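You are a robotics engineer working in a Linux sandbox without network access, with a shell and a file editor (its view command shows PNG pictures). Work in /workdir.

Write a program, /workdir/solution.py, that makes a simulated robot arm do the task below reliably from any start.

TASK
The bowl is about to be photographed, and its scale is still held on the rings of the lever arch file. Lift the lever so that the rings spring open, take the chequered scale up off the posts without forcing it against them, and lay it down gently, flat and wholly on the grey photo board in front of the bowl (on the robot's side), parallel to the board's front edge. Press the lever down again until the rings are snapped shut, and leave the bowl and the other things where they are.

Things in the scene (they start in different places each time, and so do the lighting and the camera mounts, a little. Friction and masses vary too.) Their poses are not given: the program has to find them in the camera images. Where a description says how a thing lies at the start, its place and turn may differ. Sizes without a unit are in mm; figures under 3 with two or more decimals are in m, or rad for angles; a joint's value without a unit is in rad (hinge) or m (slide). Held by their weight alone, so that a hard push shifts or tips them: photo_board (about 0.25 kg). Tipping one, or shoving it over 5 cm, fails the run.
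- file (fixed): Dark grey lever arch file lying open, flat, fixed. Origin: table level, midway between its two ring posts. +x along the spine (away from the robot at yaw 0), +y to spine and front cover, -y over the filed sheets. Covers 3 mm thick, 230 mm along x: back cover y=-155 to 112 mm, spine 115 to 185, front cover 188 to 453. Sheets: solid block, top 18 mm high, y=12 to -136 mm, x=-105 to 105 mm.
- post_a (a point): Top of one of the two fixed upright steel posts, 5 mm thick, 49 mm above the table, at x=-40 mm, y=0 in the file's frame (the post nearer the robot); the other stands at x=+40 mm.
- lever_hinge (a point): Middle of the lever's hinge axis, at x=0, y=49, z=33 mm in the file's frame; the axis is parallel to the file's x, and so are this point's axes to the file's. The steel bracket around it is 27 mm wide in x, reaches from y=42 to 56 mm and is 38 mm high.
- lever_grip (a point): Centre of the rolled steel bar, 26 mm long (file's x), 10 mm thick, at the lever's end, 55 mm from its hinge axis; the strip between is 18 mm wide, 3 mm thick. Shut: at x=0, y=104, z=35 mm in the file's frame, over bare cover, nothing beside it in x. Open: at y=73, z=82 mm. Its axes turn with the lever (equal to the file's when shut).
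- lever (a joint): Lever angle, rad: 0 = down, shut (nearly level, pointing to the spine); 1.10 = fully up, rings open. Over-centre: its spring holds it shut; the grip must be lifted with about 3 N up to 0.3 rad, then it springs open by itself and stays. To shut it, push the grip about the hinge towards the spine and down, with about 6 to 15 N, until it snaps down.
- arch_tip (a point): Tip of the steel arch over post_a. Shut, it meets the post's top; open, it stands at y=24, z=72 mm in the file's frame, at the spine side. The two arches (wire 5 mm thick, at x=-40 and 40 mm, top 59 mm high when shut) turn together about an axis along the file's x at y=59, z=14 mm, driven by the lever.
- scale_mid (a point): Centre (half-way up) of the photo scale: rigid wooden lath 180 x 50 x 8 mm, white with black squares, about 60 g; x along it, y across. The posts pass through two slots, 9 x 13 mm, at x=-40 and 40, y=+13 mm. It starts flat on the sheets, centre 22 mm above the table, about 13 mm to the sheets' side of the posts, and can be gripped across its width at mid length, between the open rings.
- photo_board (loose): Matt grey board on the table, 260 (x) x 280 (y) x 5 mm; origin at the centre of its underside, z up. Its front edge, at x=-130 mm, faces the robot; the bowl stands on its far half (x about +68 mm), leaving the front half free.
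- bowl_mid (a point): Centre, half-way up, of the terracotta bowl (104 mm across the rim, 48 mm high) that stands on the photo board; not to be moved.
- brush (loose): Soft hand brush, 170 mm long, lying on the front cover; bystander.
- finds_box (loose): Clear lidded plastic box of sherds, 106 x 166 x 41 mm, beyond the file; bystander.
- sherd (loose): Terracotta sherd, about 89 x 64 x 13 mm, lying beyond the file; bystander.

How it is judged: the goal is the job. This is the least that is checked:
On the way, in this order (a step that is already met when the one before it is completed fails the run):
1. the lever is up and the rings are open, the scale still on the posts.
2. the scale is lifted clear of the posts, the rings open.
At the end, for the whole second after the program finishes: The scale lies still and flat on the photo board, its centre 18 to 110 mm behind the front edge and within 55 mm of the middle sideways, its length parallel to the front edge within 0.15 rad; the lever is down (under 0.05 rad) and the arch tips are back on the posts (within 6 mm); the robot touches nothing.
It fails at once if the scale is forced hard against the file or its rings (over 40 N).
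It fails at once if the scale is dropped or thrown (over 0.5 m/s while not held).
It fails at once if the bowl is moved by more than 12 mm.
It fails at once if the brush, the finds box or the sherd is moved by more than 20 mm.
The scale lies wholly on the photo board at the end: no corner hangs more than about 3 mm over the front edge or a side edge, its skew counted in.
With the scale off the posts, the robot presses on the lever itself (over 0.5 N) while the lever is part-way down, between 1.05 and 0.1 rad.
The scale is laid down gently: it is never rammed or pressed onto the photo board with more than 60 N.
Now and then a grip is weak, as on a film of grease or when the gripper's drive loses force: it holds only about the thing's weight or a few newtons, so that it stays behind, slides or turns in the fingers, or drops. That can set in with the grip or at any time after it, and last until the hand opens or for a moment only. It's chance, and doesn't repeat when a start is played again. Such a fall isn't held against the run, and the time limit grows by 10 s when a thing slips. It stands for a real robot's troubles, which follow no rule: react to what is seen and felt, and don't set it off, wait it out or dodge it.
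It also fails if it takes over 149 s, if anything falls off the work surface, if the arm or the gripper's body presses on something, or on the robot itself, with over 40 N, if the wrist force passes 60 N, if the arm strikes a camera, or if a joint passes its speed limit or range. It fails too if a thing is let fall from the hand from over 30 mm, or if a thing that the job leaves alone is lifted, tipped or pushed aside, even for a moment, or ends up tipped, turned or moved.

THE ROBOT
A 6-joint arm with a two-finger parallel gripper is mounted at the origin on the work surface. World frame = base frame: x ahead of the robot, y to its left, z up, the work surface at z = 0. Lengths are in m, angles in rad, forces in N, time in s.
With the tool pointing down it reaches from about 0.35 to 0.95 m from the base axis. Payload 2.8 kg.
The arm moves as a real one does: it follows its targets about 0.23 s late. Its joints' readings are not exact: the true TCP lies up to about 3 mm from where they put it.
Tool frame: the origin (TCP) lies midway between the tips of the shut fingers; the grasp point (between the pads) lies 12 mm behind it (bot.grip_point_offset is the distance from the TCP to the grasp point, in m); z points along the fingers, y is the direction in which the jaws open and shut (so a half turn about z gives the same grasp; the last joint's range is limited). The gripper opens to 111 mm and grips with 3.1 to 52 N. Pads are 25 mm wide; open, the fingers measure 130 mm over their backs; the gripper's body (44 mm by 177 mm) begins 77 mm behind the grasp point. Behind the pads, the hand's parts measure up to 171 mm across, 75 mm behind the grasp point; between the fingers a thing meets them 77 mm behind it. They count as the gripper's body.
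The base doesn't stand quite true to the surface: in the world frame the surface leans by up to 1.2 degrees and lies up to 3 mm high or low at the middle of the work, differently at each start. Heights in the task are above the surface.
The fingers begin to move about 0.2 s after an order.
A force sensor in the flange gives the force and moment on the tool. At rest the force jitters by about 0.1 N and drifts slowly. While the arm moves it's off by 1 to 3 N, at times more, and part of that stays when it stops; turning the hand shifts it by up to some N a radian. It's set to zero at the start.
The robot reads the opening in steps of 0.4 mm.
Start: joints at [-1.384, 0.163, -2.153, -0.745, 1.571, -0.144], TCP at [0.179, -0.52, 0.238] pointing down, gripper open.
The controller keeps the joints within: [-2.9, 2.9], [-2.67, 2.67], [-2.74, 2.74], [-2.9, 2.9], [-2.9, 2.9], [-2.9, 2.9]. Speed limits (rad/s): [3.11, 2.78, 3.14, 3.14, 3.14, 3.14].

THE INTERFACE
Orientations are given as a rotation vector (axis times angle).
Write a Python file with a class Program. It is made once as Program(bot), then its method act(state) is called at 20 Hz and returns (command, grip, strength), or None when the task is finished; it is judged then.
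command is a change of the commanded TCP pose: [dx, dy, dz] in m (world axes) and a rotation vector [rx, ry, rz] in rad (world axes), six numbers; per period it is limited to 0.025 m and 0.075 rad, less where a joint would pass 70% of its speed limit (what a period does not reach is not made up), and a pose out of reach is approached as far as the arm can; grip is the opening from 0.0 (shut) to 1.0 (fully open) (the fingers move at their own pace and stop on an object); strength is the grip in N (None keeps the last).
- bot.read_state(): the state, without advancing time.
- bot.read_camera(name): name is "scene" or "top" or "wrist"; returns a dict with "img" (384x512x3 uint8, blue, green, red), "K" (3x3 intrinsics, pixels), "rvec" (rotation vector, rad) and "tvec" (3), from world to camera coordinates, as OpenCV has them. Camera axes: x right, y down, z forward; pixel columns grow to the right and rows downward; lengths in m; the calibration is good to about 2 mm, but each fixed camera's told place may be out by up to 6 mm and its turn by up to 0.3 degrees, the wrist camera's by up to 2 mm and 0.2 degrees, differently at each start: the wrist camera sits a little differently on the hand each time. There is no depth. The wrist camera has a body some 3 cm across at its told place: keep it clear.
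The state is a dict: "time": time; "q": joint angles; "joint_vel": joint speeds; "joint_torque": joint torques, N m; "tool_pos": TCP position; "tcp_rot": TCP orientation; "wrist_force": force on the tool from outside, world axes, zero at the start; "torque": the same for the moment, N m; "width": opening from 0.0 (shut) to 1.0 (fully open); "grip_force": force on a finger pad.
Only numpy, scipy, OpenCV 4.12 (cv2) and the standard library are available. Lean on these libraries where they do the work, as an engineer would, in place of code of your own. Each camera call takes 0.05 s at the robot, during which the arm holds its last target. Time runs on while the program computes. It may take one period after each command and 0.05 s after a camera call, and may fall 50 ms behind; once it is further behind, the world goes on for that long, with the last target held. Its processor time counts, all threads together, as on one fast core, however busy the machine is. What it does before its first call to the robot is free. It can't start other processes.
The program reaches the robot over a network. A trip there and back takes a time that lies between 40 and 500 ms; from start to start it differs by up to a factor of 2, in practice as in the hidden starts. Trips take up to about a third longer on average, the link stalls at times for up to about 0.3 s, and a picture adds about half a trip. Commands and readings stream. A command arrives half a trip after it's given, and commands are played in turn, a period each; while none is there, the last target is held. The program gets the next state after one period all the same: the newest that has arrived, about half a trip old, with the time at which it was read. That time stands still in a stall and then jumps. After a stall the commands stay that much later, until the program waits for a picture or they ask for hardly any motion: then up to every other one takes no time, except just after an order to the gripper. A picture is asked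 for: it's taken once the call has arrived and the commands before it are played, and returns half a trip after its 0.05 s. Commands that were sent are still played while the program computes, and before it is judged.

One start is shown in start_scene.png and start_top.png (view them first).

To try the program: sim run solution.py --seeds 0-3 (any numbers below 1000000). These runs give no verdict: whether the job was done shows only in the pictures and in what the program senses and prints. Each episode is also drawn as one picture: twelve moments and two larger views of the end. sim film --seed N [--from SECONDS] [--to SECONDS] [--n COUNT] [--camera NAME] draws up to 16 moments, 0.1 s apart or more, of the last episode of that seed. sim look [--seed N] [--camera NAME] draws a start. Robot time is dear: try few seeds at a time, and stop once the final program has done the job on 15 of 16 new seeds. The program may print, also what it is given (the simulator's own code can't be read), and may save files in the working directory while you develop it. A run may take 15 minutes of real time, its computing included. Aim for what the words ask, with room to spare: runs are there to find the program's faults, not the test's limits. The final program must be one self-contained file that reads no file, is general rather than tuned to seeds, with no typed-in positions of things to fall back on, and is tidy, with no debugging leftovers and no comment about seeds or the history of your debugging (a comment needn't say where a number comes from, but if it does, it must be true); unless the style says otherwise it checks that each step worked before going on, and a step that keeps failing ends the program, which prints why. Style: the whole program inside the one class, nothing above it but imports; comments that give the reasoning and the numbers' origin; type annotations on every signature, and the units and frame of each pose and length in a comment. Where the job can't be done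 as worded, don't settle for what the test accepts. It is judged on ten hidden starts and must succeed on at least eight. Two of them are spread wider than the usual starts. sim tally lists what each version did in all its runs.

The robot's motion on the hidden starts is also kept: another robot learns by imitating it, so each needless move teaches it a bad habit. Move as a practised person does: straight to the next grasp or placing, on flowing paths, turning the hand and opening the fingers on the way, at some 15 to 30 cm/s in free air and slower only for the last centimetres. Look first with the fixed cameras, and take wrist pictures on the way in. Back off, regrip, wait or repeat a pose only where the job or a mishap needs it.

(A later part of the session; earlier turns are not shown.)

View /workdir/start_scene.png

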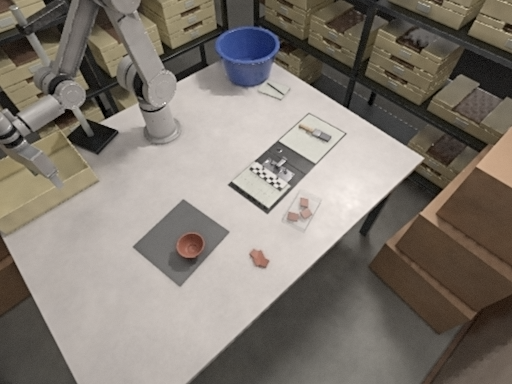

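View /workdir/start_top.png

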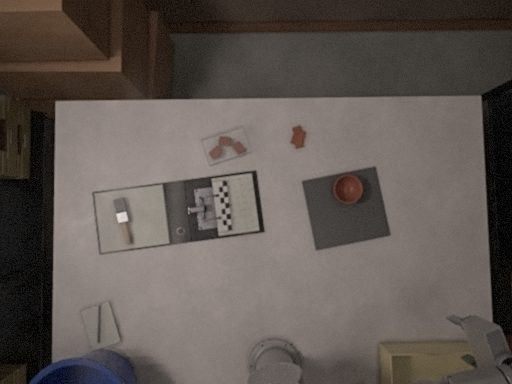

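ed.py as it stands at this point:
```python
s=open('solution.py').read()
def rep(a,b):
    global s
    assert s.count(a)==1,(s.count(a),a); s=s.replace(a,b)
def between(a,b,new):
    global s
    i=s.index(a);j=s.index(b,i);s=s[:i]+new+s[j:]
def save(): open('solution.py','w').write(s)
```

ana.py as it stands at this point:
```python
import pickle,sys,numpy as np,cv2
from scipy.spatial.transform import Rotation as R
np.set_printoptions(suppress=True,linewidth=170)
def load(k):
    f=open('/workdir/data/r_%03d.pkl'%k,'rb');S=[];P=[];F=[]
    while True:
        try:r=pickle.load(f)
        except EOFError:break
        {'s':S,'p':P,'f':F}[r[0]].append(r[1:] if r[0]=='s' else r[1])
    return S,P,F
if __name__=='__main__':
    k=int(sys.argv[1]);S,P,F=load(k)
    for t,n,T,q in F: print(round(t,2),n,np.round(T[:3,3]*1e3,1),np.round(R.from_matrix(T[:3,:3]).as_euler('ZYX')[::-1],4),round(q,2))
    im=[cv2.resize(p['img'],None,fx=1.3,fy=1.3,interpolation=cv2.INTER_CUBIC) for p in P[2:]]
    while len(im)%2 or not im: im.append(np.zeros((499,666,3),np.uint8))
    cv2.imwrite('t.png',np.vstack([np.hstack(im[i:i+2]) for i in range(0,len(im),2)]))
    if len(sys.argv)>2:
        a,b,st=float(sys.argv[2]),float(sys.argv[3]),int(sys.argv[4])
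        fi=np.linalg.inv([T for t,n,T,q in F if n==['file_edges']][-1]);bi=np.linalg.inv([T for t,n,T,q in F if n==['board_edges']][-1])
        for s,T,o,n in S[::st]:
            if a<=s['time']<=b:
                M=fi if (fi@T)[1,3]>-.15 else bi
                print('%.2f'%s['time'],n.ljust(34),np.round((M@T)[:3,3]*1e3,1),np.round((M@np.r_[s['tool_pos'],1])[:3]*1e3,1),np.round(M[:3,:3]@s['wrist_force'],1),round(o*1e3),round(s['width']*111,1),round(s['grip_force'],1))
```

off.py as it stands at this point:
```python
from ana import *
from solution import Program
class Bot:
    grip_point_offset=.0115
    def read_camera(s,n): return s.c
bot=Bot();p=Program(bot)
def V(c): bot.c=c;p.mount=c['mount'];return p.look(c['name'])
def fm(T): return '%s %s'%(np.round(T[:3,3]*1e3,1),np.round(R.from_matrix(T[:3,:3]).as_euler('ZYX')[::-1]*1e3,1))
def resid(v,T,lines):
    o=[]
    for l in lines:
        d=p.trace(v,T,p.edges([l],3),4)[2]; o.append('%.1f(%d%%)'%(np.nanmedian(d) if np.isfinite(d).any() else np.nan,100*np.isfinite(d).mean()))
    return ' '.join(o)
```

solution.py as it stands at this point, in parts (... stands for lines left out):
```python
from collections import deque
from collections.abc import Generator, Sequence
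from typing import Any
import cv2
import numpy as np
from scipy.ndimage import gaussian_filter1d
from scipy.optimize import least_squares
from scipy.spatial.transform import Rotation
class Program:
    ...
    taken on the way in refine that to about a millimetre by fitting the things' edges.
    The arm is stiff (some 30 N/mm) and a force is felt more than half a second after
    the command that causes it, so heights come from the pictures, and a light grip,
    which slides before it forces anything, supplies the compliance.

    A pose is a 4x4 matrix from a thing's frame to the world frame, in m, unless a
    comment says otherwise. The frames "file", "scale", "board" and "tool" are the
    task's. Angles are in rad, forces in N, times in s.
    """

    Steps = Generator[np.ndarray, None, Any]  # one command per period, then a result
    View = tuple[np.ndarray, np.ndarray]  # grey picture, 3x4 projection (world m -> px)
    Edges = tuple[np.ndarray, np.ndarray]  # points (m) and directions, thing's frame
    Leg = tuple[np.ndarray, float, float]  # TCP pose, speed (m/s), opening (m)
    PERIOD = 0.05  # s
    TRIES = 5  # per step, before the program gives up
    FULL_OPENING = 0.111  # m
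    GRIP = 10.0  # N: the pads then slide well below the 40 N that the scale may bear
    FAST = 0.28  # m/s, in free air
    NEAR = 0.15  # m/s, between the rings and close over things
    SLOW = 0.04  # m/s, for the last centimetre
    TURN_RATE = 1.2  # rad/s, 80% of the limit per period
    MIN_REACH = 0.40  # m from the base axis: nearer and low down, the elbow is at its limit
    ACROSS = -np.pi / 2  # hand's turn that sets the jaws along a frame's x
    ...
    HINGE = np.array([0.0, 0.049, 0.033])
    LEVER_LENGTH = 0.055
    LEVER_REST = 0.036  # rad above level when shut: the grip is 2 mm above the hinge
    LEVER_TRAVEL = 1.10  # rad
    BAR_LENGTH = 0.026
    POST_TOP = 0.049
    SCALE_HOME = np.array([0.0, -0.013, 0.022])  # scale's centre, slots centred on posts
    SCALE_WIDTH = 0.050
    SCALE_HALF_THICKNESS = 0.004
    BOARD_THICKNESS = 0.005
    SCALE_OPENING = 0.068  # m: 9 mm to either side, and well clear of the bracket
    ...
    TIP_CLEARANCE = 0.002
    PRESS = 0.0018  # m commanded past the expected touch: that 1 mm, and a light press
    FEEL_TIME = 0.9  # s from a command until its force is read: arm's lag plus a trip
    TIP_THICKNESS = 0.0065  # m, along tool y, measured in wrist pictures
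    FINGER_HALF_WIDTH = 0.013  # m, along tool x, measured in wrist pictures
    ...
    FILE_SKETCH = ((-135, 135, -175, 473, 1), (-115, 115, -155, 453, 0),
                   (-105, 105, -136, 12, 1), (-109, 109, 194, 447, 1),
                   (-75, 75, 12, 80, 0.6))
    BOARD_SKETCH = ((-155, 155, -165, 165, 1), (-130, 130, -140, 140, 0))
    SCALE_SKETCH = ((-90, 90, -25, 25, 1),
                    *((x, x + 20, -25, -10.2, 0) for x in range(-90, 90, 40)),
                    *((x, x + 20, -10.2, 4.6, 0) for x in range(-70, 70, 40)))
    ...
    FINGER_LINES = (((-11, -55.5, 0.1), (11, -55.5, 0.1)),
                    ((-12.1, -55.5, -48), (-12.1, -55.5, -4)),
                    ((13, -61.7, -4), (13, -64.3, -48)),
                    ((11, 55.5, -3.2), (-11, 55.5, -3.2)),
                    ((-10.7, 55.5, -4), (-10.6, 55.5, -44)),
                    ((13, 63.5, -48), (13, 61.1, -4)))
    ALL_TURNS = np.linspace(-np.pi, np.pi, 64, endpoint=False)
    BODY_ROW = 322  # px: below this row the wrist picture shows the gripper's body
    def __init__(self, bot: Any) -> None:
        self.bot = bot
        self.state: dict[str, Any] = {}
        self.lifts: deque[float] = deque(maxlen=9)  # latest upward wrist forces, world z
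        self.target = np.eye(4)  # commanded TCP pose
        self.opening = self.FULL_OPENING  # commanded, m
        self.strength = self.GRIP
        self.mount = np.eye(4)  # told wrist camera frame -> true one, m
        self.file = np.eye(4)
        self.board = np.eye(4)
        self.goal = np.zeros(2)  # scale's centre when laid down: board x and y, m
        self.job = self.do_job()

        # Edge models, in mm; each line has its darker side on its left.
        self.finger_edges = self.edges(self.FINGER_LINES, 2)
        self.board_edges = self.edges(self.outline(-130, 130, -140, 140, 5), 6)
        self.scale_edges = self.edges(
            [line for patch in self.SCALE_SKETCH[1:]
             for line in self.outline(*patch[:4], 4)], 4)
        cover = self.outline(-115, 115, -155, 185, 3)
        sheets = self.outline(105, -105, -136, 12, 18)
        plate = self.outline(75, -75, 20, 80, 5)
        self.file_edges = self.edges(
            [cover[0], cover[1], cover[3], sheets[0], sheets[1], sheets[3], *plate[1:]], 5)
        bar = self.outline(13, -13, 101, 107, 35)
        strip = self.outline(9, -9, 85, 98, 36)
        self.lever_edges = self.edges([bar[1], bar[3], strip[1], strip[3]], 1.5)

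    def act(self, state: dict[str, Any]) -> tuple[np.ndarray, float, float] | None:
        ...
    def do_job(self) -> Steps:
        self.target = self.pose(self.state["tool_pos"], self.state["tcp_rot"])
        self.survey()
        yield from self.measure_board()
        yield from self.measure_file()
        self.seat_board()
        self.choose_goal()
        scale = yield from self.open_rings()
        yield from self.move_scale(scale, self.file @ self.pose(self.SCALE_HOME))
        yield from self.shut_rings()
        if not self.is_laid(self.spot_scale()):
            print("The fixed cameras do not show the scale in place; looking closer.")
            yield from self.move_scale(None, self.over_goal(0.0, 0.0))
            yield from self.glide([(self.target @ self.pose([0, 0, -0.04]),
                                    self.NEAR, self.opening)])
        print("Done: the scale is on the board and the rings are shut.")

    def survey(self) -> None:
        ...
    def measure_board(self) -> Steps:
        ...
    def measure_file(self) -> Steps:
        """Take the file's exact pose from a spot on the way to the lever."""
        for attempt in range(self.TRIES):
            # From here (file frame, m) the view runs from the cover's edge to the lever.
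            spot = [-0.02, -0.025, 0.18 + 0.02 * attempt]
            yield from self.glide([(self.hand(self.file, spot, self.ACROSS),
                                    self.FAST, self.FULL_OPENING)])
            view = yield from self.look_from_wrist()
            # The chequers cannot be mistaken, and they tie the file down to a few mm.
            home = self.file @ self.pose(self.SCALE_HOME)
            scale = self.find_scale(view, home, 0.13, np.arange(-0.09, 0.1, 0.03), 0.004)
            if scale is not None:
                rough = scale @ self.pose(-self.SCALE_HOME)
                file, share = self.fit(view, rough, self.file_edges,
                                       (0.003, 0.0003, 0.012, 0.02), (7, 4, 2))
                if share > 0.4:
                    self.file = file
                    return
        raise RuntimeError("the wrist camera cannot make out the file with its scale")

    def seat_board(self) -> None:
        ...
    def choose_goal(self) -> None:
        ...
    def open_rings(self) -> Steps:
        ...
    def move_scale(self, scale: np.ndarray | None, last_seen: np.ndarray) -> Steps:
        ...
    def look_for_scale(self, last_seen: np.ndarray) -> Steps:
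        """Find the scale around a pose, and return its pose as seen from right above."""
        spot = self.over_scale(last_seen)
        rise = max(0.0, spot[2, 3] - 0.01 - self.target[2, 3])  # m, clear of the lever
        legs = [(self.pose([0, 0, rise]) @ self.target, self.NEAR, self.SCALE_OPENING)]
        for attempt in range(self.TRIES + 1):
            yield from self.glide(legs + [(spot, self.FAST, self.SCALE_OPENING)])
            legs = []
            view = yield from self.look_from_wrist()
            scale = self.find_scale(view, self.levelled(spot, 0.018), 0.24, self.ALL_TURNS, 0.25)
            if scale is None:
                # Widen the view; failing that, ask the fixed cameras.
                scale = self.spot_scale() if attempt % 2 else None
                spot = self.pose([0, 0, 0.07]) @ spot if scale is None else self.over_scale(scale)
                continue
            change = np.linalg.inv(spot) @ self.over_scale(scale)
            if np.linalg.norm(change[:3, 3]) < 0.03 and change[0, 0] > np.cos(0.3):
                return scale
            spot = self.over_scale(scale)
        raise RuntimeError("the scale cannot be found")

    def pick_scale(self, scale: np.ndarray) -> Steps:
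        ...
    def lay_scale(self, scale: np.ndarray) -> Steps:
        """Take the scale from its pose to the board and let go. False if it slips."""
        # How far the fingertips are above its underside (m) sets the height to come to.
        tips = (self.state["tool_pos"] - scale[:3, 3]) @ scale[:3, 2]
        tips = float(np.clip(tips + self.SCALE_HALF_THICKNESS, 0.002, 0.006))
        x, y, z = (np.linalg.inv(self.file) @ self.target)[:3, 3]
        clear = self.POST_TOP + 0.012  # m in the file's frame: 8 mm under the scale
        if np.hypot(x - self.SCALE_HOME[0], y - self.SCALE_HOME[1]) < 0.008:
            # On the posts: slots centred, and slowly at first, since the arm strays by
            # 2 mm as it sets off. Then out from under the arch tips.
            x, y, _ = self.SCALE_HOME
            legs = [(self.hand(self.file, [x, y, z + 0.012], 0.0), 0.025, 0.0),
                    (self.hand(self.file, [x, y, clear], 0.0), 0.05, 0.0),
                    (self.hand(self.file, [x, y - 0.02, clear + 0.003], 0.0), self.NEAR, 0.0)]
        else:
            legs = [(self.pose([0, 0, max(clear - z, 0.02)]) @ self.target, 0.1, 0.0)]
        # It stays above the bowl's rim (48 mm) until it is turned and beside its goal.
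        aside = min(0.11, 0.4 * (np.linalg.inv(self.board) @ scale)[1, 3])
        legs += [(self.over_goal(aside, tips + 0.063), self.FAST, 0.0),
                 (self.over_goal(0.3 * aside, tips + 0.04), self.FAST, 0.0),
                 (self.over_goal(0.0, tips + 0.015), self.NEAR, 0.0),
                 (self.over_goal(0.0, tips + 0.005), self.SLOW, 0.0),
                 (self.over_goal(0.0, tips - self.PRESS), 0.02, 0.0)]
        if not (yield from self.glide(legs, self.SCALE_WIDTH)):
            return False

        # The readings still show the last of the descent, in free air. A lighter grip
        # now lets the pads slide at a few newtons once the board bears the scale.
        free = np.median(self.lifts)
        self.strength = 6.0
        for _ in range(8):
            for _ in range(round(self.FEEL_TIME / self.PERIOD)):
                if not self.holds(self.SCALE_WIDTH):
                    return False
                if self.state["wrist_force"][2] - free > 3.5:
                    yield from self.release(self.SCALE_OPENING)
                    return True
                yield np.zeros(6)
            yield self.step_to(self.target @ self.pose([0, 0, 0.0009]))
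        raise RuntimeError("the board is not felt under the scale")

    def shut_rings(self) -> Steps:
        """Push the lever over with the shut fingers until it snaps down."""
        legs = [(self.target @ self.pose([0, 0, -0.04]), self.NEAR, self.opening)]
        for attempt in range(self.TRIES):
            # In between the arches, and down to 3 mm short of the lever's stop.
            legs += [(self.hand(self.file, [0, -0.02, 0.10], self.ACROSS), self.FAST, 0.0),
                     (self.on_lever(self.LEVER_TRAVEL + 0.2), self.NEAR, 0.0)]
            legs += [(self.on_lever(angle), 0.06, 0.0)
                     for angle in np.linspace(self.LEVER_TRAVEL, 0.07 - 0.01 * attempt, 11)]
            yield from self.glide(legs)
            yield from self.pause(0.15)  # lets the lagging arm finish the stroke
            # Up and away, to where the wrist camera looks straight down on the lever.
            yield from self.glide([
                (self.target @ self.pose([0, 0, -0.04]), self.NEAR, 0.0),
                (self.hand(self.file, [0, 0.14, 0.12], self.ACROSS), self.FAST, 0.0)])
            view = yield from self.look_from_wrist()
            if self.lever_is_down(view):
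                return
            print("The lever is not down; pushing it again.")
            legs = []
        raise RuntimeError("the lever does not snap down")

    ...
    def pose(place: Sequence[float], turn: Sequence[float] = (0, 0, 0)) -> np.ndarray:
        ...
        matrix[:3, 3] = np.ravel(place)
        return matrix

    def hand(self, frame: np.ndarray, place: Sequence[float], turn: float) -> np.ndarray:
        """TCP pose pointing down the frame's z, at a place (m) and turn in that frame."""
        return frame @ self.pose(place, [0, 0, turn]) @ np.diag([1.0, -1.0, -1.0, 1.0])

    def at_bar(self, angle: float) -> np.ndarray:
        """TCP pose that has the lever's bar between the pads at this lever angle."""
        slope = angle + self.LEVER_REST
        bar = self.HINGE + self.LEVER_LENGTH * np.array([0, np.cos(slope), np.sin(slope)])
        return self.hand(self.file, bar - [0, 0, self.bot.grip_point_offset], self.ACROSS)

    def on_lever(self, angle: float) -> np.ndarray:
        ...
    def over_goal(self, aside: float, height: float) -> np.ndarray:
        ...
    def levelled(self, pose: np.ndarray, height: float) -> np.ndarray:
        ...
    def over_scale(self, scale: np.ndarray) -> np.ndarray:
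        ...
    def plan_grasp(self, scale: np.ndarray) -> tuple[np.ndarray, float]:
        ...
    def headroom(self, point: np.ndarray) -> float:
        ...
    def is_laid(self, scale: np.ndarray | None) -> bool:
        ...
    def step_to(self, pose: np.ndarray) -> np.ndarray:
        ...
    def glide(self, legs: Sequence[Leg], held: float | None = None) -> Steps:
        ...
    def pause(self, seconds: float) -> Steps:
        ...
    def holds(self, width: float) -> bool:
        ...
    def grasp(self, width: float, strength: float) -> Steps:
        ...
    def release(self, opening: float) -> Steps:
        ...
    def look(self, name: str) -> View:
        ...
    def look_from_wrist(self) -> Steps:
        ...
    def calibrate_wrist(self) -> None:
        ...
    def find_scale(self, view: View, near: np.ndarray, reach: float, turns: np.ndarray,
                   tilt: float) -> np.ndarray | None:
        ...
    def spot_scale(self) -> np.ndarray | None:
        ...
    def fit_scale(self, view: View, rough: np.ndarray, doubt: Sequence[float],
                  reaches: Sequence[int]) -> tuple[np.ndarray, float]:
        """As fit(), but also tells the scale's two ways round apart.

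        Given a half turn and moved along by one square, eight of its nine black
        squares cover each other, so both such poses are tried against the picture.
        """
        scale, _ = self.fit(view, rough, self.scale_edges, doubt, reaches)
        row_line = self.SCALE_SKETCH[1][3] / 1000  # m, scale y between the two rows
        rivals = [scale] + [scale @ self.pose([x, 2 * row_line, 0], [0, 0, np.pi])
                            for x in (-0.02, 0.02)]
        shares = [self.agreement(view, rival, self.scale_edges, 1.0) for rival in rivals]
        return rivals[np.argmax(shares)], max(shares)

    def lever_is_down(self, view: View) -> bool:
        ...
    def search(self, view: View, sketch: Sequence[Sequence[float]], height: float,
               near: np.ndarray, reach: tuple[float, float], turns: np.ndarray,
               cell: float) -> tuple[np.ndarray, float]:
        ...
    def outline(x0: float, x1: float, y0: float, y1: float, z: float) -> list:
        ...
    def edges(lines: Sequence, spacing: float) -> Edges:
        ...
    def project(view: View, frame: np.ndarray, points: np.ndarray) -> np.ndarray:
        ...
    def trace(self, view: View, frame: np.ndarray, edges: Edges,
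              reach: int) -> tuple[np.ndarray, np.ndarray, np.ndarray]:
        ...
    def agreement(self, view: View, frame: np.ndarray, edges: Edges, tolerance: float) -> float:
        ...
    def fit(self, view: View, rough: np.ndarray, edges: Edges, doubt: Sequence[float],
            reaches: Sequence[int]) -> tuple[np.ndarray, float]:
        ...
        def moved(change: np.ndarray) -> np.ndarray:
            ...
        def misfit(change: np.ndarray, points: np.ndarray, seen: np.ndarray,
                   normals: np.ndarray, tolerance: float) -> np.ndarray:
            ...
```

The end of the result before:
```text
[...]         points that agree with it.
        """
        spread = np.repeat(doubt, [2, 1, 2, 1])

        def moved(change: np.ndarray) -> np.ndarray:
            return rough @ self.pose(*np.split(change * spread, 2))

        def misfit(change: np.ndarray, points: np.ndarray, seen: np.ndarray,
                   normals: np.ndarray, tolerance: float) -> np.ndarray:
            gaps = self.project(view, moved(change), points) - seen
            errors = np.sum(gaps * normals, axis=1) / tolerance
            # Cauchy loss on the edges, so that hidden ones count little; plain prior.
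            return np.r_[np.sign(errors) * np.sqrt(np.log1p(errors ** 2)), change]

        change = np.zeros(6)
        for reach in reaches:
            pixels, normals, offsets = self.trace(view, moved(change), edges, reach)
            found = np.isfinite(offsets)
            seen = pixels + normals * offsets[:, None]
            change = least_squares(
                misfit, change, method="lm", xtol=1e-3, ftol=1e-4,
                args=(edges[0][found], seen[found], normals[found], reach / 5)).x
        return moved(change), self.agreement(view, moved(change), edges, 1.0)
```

```bash
cd /workdir; python3 - <<'E'
from ed import *
rep("        legs = [(self.target @ self.pose([0, 0, -0.04]), self.NEAR, self.opening)]\n        for attempt","        legs = [(self.rising(0.06), self.FAST, self.opening)]  # above the bowl's rim\n        for attempt")
rep("""self.glide([(self.target @ self.pose([0, 0, -0.04]),
                                    self.NEAR, self.opening)])""","self.glide([(self.rising(0.06), self.NEAR, self.opening)])")
rep("(self.target @ self.pose([0, 0, -0.04]), self.NEAR, 0.0)","(self.rising(0.04), self.NEAR, 0.0)")
rep("(self.pose([0, 0, rise]) @ self.target,","(self.rising(rise),")
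rep("(self.pose([0, 0, max(clear - z, 0.02)]) @ self.target,","(self.rising(max(clear - z, 0.02)),")
rep("self.step_to(self.target @ self.pose([0, 0, 0.0009]))","self.step_to(self.rising(-0.0009))")
rep("    def at_bar(",'''    def rising(self, height: float) -> np.ndarray:
        """The commanded TCP pose, raised by a height (m) along the world's z."""
        return self.pose([0, 0, height]) @ self.target

    def at_bar(''')
rep("(self.rising(0.06), self.FAST, self.opening)","(self.rising(0.06), 0.2, self.opening)")
rep("            # The chequers cannot be mistaken, and they tie","            # The chequers are easy to find, and they tie")
rep("        self.file = np.eye(4)\n        self.board = np.eye(4)\n","        self.file = np.eye(4)  # its pose, once found\n        self.board = np.eye(4)  # its pose, once found\n")
rep("        self.strength = self.GRIP\n","        self.strength = self.GRIP  # commanded, N\n")
rep("task's. Angles are in rad, forces in N, times in s.","task's. Lengths are in m unless marked mm, angles in rad, forces in N, times in s.\n    A place given to hand() is in the frame named with it, and an offset that follows\n    a TCP pose is in the tool frame, where -z is back along the fingers.")
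save()
E
(cat inj.txt; echo "INJ=[('p',\"'lay_scale' in names and y<-.0135 and z>.055\",.054),('a',\"'lay_scale' in names and y<-.15\",.054),('b2',\"'lay_scale' in names and by<.1 and 'look' not in names and s.done.get('a',9)==0 and len(s.pics)>6\",.054)]") > x.txt; python3 mkdev.py x.txt; sim run dev.py --seeds 7;  python3 ana.py 8; sed -n 272,345p solution.py
```

View /workdir/t.png

```text
seed 7: ran (36.83 s)
  peaks (forces smoothed over 0.04 s; joint_speed as a share of its limit): {'wrist_N': 23.77, 'joint_speed': 0.42}
  printed:
    /workdir/data/r_008.pkl
    lever 0.04
    inject p 13.5583
    inject a 14.3083
    The scale is not in the hand; looking for it.
    inject b2 21.75
    The scale is not in the hand; looking for it.
    lever 1.0
    Done: the scale is on the board and the rings are shut.
seed 7 drawn, picture: /workdir/pics/film_15_7.png
1 run
0.0 [] [-0.3 -0.  -1.2] [-0.0015  0.0001  0.0005] 0.84
0.0 ['search5'] [454.3 128.4   0. ] [ 0.    0.   -0.12] 0.85
0.0 ['search2'] [ 458. -288.    0.] [ 0.  0. -0.] 0.92
2.45 ['search2'] [ 453.5 -289.6    0. ] [0.   0.   0.03] 0.77
2.45 ['board_edges'] [ 453.2 -288.7   -6.2] [ 0.0125 -0.0113  0.0261] 0.8
4.87 ['search10'] [449.5 119.6  22. ] [ 0.    0.   -0.12] 0.88
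4.87 ['scale_edges'] [449.  119.2  22.4] [-0.0003 -0.     -0.1056] 1.0
4.87 ['file_edges'] [451.4 130.1   1.2] [ 0.0205 -0.0016 -0.1165] 0.76
10.14 ['search10'] [448.7 118.1  22.9] [ 0.0205 -0.0016 -0.1165] 0.96
10.14 ['scale_edges'] [448.6 118.5  22.6] [ 0.0202 -0.0024 -0.1092] 1.0
15.66 ['search10'] [488.8 108.9  18.9] [ 0.0204 -0.0018 -0.1059] 0.74
15.66 ['scale_edges'] [489.7 109.3  22.5] [ 0.0247 -0.0022 -0.1146] 0.77
16.78 ['search10'] [450.  112.3  18.8] [ 0.0204 -0.0016 -0.1145] 0.87
16.78 ['scale_edges'] [449.9 113.5  22. ] [ 0.0066  0.0027 -0.1149] 0.98
23.85 ['search10'] [ 394.2 -218.2   11.9] [ 0.0045  0.02   -1.5433] 0.6
23.85 ['scale_edges'] [ 393.2 -215.2    2.4] [ 0.0177  0.0232 -1.5196] 0.71
24.98 ['search10'] [ 394.6 -218.1   11.9] [ 0.005   0.0199 -1.5196] 0.77
24.98 ['scale_edges'] [ 393.5 -215.7    3.4] [ 0.0424  0.0238 -1.5177] 0.92
34.45 ['search10'] [ 389.8 -291.8    6.2] [ 0.      0.     -1.5708] 0.85
34.45 ['scale_edges'] [ 389.6 -292.8    6.2] [-0.      0.0001 -1.544 ] 0.94
                # Widen the view; failing that, ask the fixed cameras.
                scale = self.spot_scale() if attempt % 2 else None
                spot = self.pose([0, 0, 0.07]) @ spot if scale is None else self.over_scale(scale)
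                continue
            change = np.linalg.inv(spot) @ self.over_scale(scale)
            if np.linalg.norm(change[:3, 3]) < 0.03 and change[0, 0] > np.cos(0.3):
                return scale
            spot = self.over_scale(scale)
        raise RuntimeError("the scale cannot be found")

    def pick_scale(self, scale: np.ndarray) -> Steps:
        """Grip the scale across its width. Returns whether it is in the hand."""
        grasp, opening = self.plan_grasp(scale)
        yield from self.glide([(grasp @ self.pose([0, 0, -0.05]), self.NEAR, opening),
                               (grasp @ self.pose([0, 0, -0.012]), self.NEAR, opening),
                               (grasp, self.SLOW, opening)])
        return (yield from self.grasp(self.SCALE_WIDTH, self.GRIP))

    def lay_scale(self, scale: np.ndarray) -> Steps:
        """Take the scale from its pose to the board and let go. False if it slips."""
        # How far the fingertips are above its underside (m) sets the height to come to.
        tips = (self.state["tool_pos"] - scale[:3, 3]) @ scale[:3, 2]
        tips = float(np.clip(tips + self.SCALE_HALF_THICKNESS, 0.002, 0.006))
        x, y, z = (np.linalg.inv(self.file) @ self.target)[:3, 3]
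        clear = self.POST_TOP + 0.012  # m in the file's frame: 8 mm under the scale
        if np.hypot(x - self.SCALE_HOME[0], y - self.SCALE_HOME[1]) < 0.008:
            # On the posts: slots centred, and slowly at first, since the arm strays by
            # 2 mm as it sets off. Then out from under the arch tips.
            x, y, _ = self.SCALE_HOME
            legs = [(self.hand(self.file, [x, y, z + 0.012], 0.0), 0.025, 0.0),
                    (self.hand(self.file, [x, y, clear], 0.0), 0.05, 0.0),
                    (self.hand(self.file, [x, y - 0.02, clear + 0.003], 0.0), self.NEAR, 0.0)]
        else:
            legs = [(self.rising(max(clear - z, 0.02)), 0.1, 0.0)]
        # It stays above the bowl's rim (48 mm) until it is turned and beside its goal.
        aside = min(0.11, 0.4 * (np.linalg.inv(self.board) @ scale)[1, 3])
        legs += [(self.over_goal(aside, tips + 0.063), self.FAST, 0.0),
                 (self.over_goal(0.3 * aside, tips + 0.04), self.FAST, 0.0),
                 (self.over_goal(0.0, tips + 0.015), self.NEAR, 0.0),
                 (self.over_goal(0.0, tips + 0.005), self.SLOW, 0.0),
                 (self.over_goal(0.0, tips - self.PRESS), 0.02, 0.0)]
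        if not (yield from self.glide(legs, self.SCALE_WIDTH)):
            return False

        # The readings still show the last of the descent, in free air. A lighter grip
        # now lets the pads slide at a few newtons once the board bears the scale.
        free = np.median(self.lifts)
        self.strength = 6.0
        for _ in range(8):
            for _ in range(round(self.FEEL_TIME / self.PERIOD)):
                if not self.holds(self.SCALE_WIDTH):
                    return False
                if self.state["wrist_force"][2] - free > 3.5:
                    yield from self.release(self.SCALE_OPENING)
                    return True
                yield np.zeros(6)
            yield self.step_to(self.rising(-0.0009))
        raise RuntimeError("the board is not felt under the scale")

    def shut_rings(self) -> Steps:
        """Push the lever over with the shut fingers until it snaps down."""
        legs = [(self.rising(0.06), 0.2, self.opening)]  # above the bowl's rim
        for attempt in range(self.TRIES):
            # In between the arches, and down to 3 mm short of the lever's stop.
            legs += [(self.hand(self.file, [0, -0.02, 0.10], self.ACROSS), self.FAST, 0.0),
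                     (self.on_lever(self.LEVER_TRAVEL + 0.2), self.NEAR, 0.0)]
            legs += [(self.on_lever(angle), 0.06, 0.0)
                     for angle in np.linspace(self.LEVER_TRAVEL, 0.07 - 0.01 * attempt, 11)]
            yield from self.glide(legs)
            yield from self.pause(0.15)  # lets the lagging arm finish the stroke
            # Up and away, to where the wrist camera looks straight down on the lever.
            yield from self.glide([
                (self.rising(0.04), self.NEAR, 0.0),
                (self.hand(self.file, [0, 0.14, 0.12], self.ACROSS), self.FAST, 0.0)])
```

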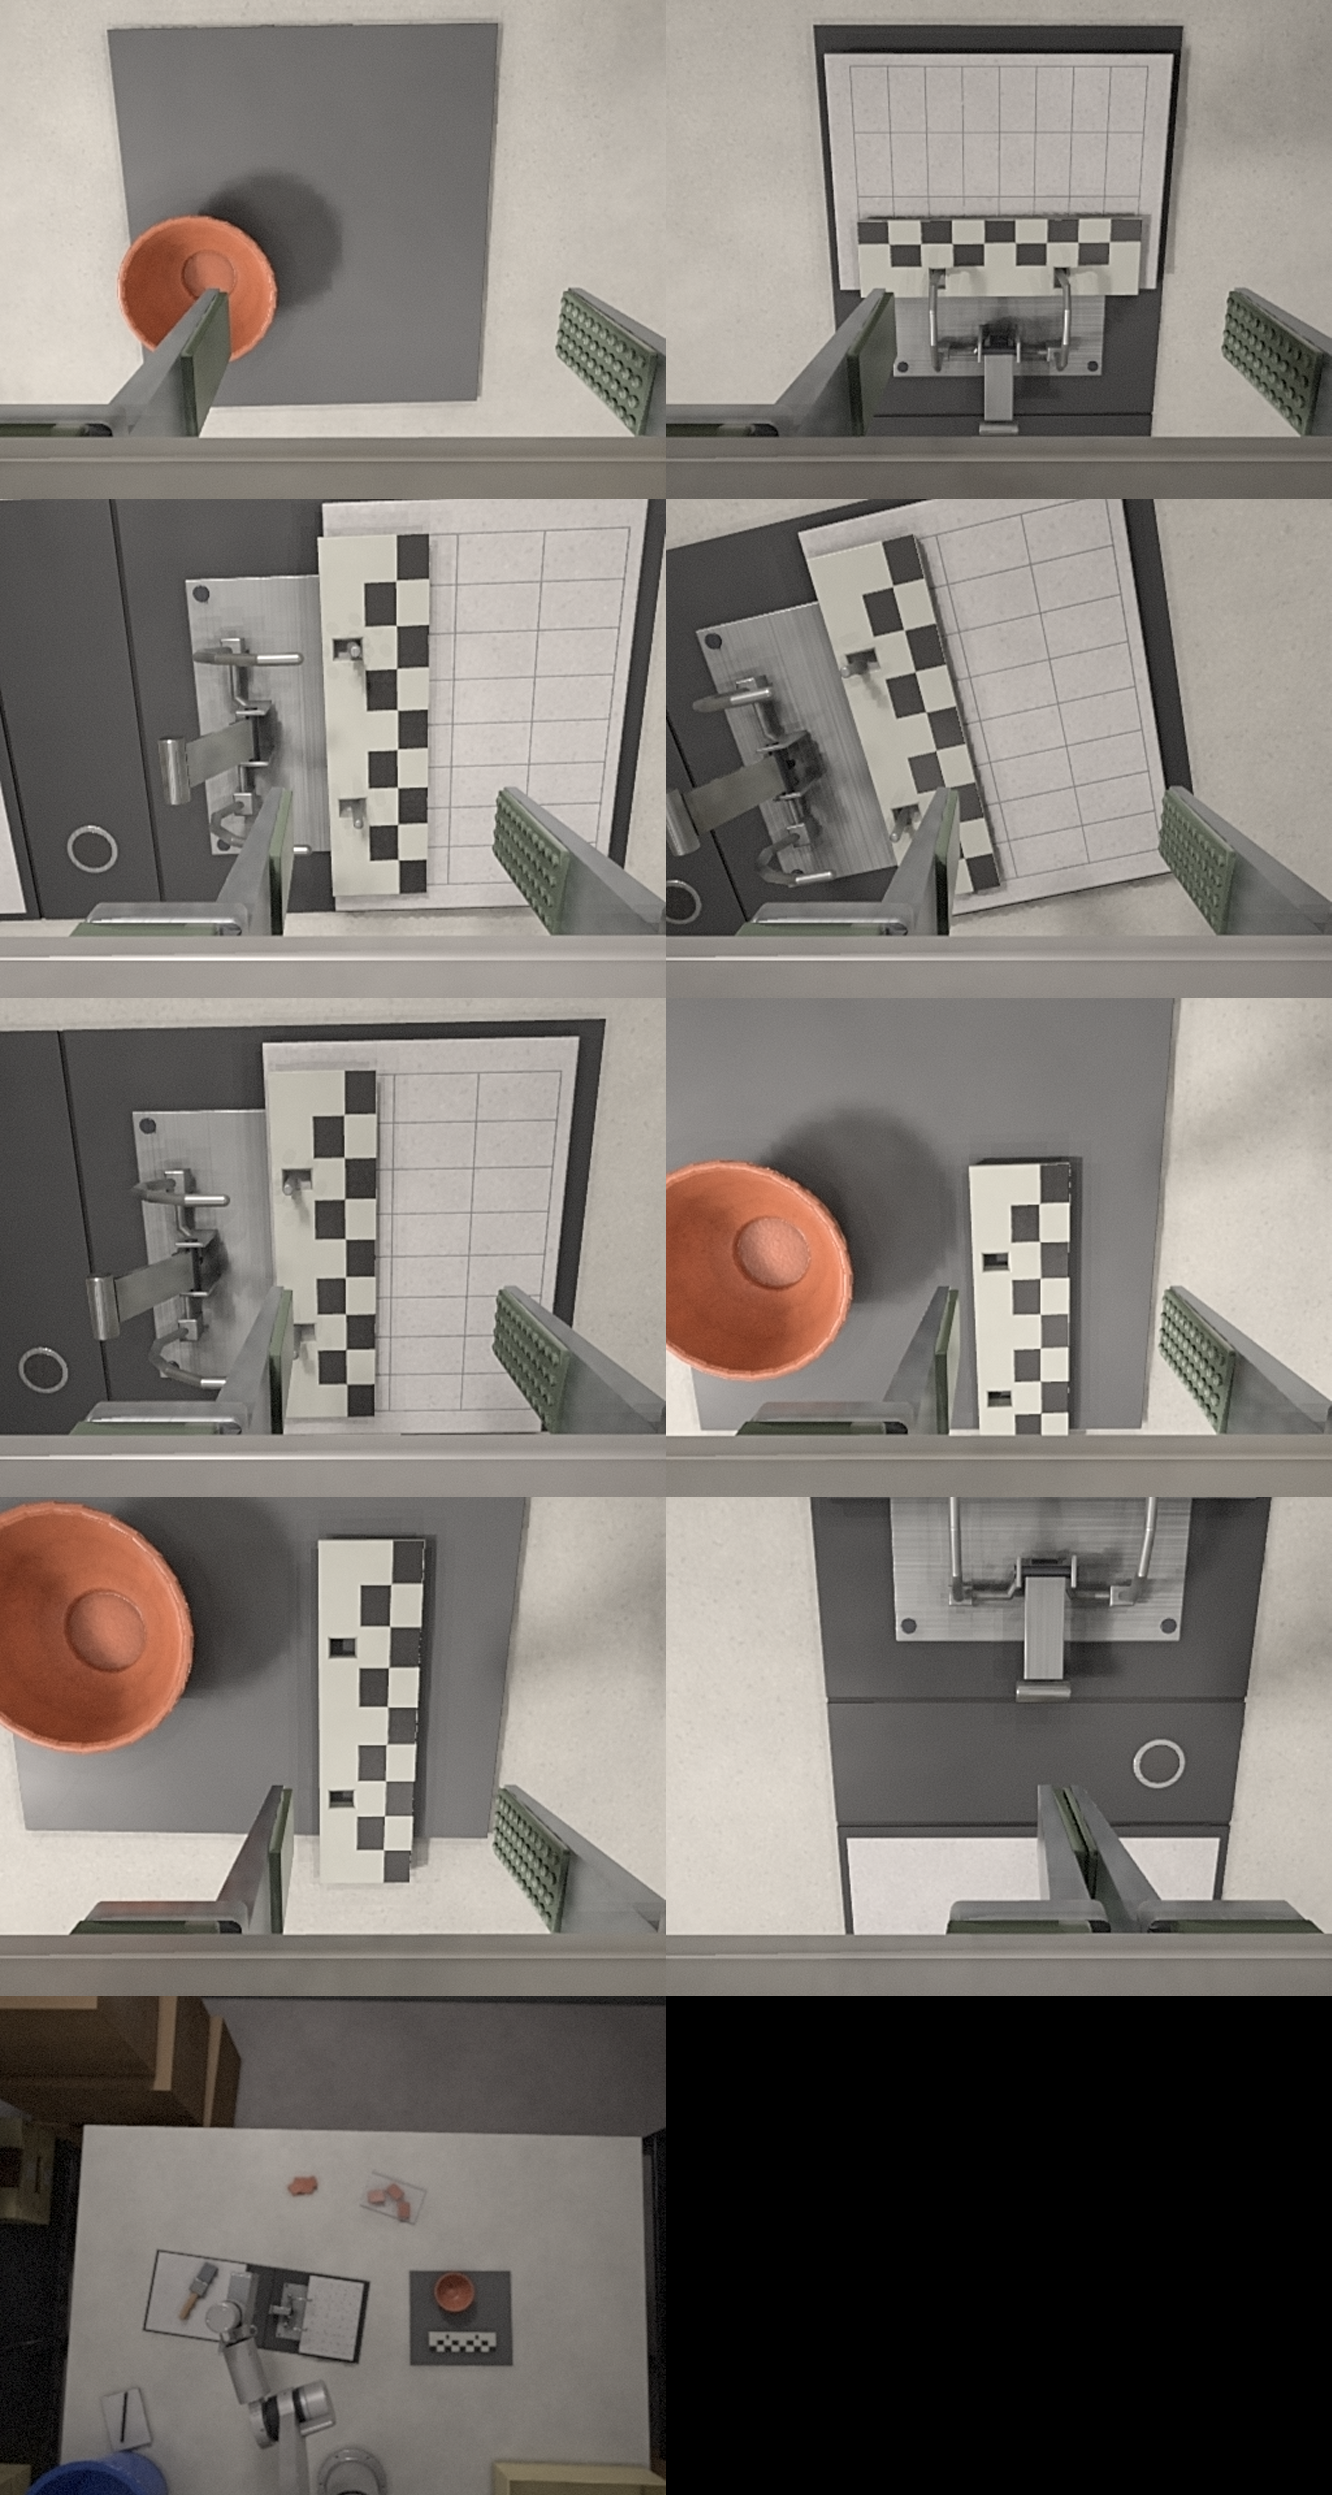

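```bash
cd /workdir; python3 - <<'E'
from ed import *
between('''        """As fit(), but also tells''',"        shares = [",'''        """As fit(), but not misled by the pattern's repeats.

        Moved along by two squares, or by one and given a half turn, most of the black
        squares cover each other, so those poses are tried against the picture too.
        """
        scale, _ = self.fit(view, rough, self.scale_edges, doubt, reaches)
        row_line = self.SCALE_SKETCH[1][3] / 1000  # m, scale y between the two rows
        rivals = [scale @ self.pose([x, 0, 0]) for x in (0.0, -0.04, 0.04)]
        rivals += [scale @ self.pose([x, 2 * row_line, 0], [0, 0, np.pi]) for x in (-0.02, 0.02)]
''')
save()
E
cat > o4.py <<'E'
from off import *
for k in (5,6,7,8):
    S,P,F=load(k);Fi=[T for t,n,T,q in F if n==['file_edges']][0];p.file=Fi
    for c in P[5:]:
        if c['name']!='wrist':continue
        T2=p.find_scale(V(c),p.levelled(c['target'],.018),.24,p.ALL_TURNS,.25)
        print(k,round(c['t']),T2 is not None and fm(np.linalg.inv(Fi)@T2))
E
python3 o4.py; sim run solution.py --seeds 100-103
```

```text
5 18 [  0.3 -13.8  21.9] [-21.4   2.2  -7.3]
5 23 [  1.2 -13.8  21.8] [-18.6   6.8  -4.3]
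5 28 [  1.3 -13.8  22.1] [-17.5  -0.8  -2.1]
5 32 [  1.7 -16.   21.8] [-26.8   9.4  -6.2]
5 33 [  1.8 -15.9  22.6] [-5.6 -3.9 -5.3]
5 35 [  1.6 -16.   21.6] [-22.7   5.1  -6.6]
5 36 [  1.9 -15.9  22.7] [-11.3  -5.5  -5.1]
5 38 [  1.7 -16.   21.7] [-20.6   6.3  -6.6]
6 16 [ -0.  -14.4  21.9] [15.2  1.  -5.1]
6 23 [ -61.5 -140.8   21.2] [ 125.4   99.  -654.3]
6 33 False
7 18 [ -2.7 -28.4  21.8] [-22.5   4.3   0.7]
7 25 [-103.6 -348.6    9.5] [   23.7     1.4 -1354.1]
7 30 [-102.4 -348.6    9.9] [   28.3     2.  -1355.8]
7 40 False
8 16 [  0.5 -15.8  21.6] [ 4.2 -0.6  1.9]
8 17 [  0.5 -16.2  21.2] [-13.8   4.3   1.5]
8 24 [ -17.6 -349.6    8.4] [   12.8     3.3 -1403.2]
8 25 [ -17.3 -350.1    9.4] [   37.4     3.9 -1401.3]
8 34 False
seed 100: ran (26.27 s)
  peaks (forces smoothed over 0.04 s; joint_speed as a share of its limit): {'wrist_N': 21.81, 'joint_speed': 0.41}
  printed:
    Done: the scale is on the board and the rings are shut.
seed 101: ran (28.21 s)
  peaks (forces smoothed over 0.04 s; joint_speed as a share of its limit): {'wrist_N': 14.5, 'joint_speed': 0.41}
  printed:
    Done: the scale is on the board and the rings are shut.
seed 102: ran (26.67 s)
  peaks (forces smoothed over 0.04 s; joint_speed as a share of its limit): {'wrist_N': 15.98, 'joint_speed': 0.41}
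  printed:
    Done: the scale is on the board and the rings are shut.
seed 103: ran (26.64 s)
  peaks (forces smoothed over 0.04 s; joint_speed as a share of its limit): {'wrist_N': 16.74, 'joint_speed': 0.42}
  printed:
    Done: the scale is on the board and the rings are shut.
seed 100 drawn, picture: /workdir/pics/film_19_100.png
seed 101 drawn, picture: /workdir/pics/film_19_101.png
seed 102 drawn, picture: /workdir/pics/film_19_102.png
seed 103 drawn, picture: /workdir/pics/film_19_103.png
4 run
```

View /workdir/pics/film_19_100.png

```bash
cd /workdir; sim run solution.py --seeds 104-109
```

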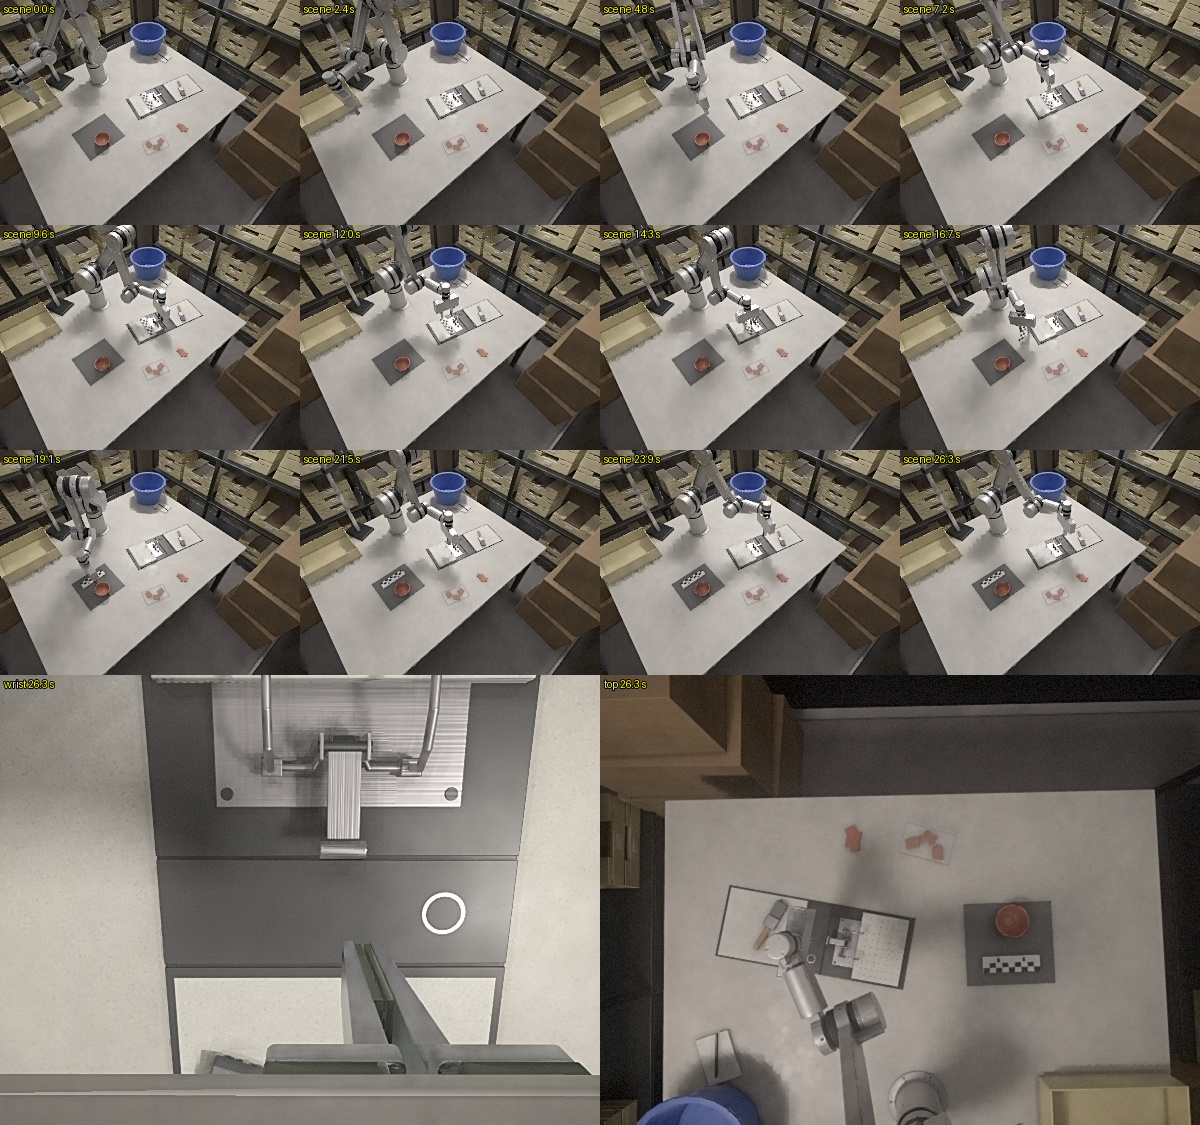

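```text
seed 104: ran (24.27 s)
  peaks (forces smoothed over 0.04 s; joint_speed as a share of its limit): {'wrist_N': 15.99, 'joint_speed': 0.42}
  printed:
    Done: the scale is on the board and the rings are shut.
seed 105: ran (26.48 s)
  peaks (forces smoothed over 0.04 s; joint_speed as a share of its limit): {'wrist_N': 21.23, 'joint_speed': 0.41}
  printed:
    Done: the scale is on the board and the rings are shut.
seed 106: ran (23.85 s)
  peaks (forces smoothed over 0.04 s; joint_speed as a share of its limit): {'wrist_N': 18.73, 'joint_speed': 0.42}
  printed:
    Done: the scale is on the board and the rings are shut.
seed 107: ran (24.58 s)
  peaks (forces smoothed over 0.04 s; joint_speed as a share of its limit): {'wrist_N': 20.67, 'joint_speed': 0.41}
  printed:
    Done: the scale is on the board and the rings are shut.
seed 108: ran (27.26 s)
  peaks (forces smoothed over 0.04 s; joint_speed as a share of its limit): {'wrist_N': 21.79, 'joint_speed': 0.42}
  printed:
    Done: the scale is on the board and the rings are shut.
seed 109: ran (25.07 s)
  peaks (forces smoothed over 0.04 s; joint_speed as a share of its limit): {'wrist_N': 21.24, 'joint_speed': 0.42}
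  printed:
    Done: the scale is on the board and the rings are shut.
seed 104 drawn, picture: /workdir/pics/film_25_104.png
seed 105 drawn, picture: /workdir/pics/film_25_105.png
seed 106 drawn, picture: /workdir/pics/film_25_106.png
seed 107 drawn, picture: /workdir/pics/film_25_107.png
seed 108 drawn, picture: /workdir/pics/film_25_108.png
seed 109 drawn, picture: /workdir/pics/film_25_109.png
6 run
```

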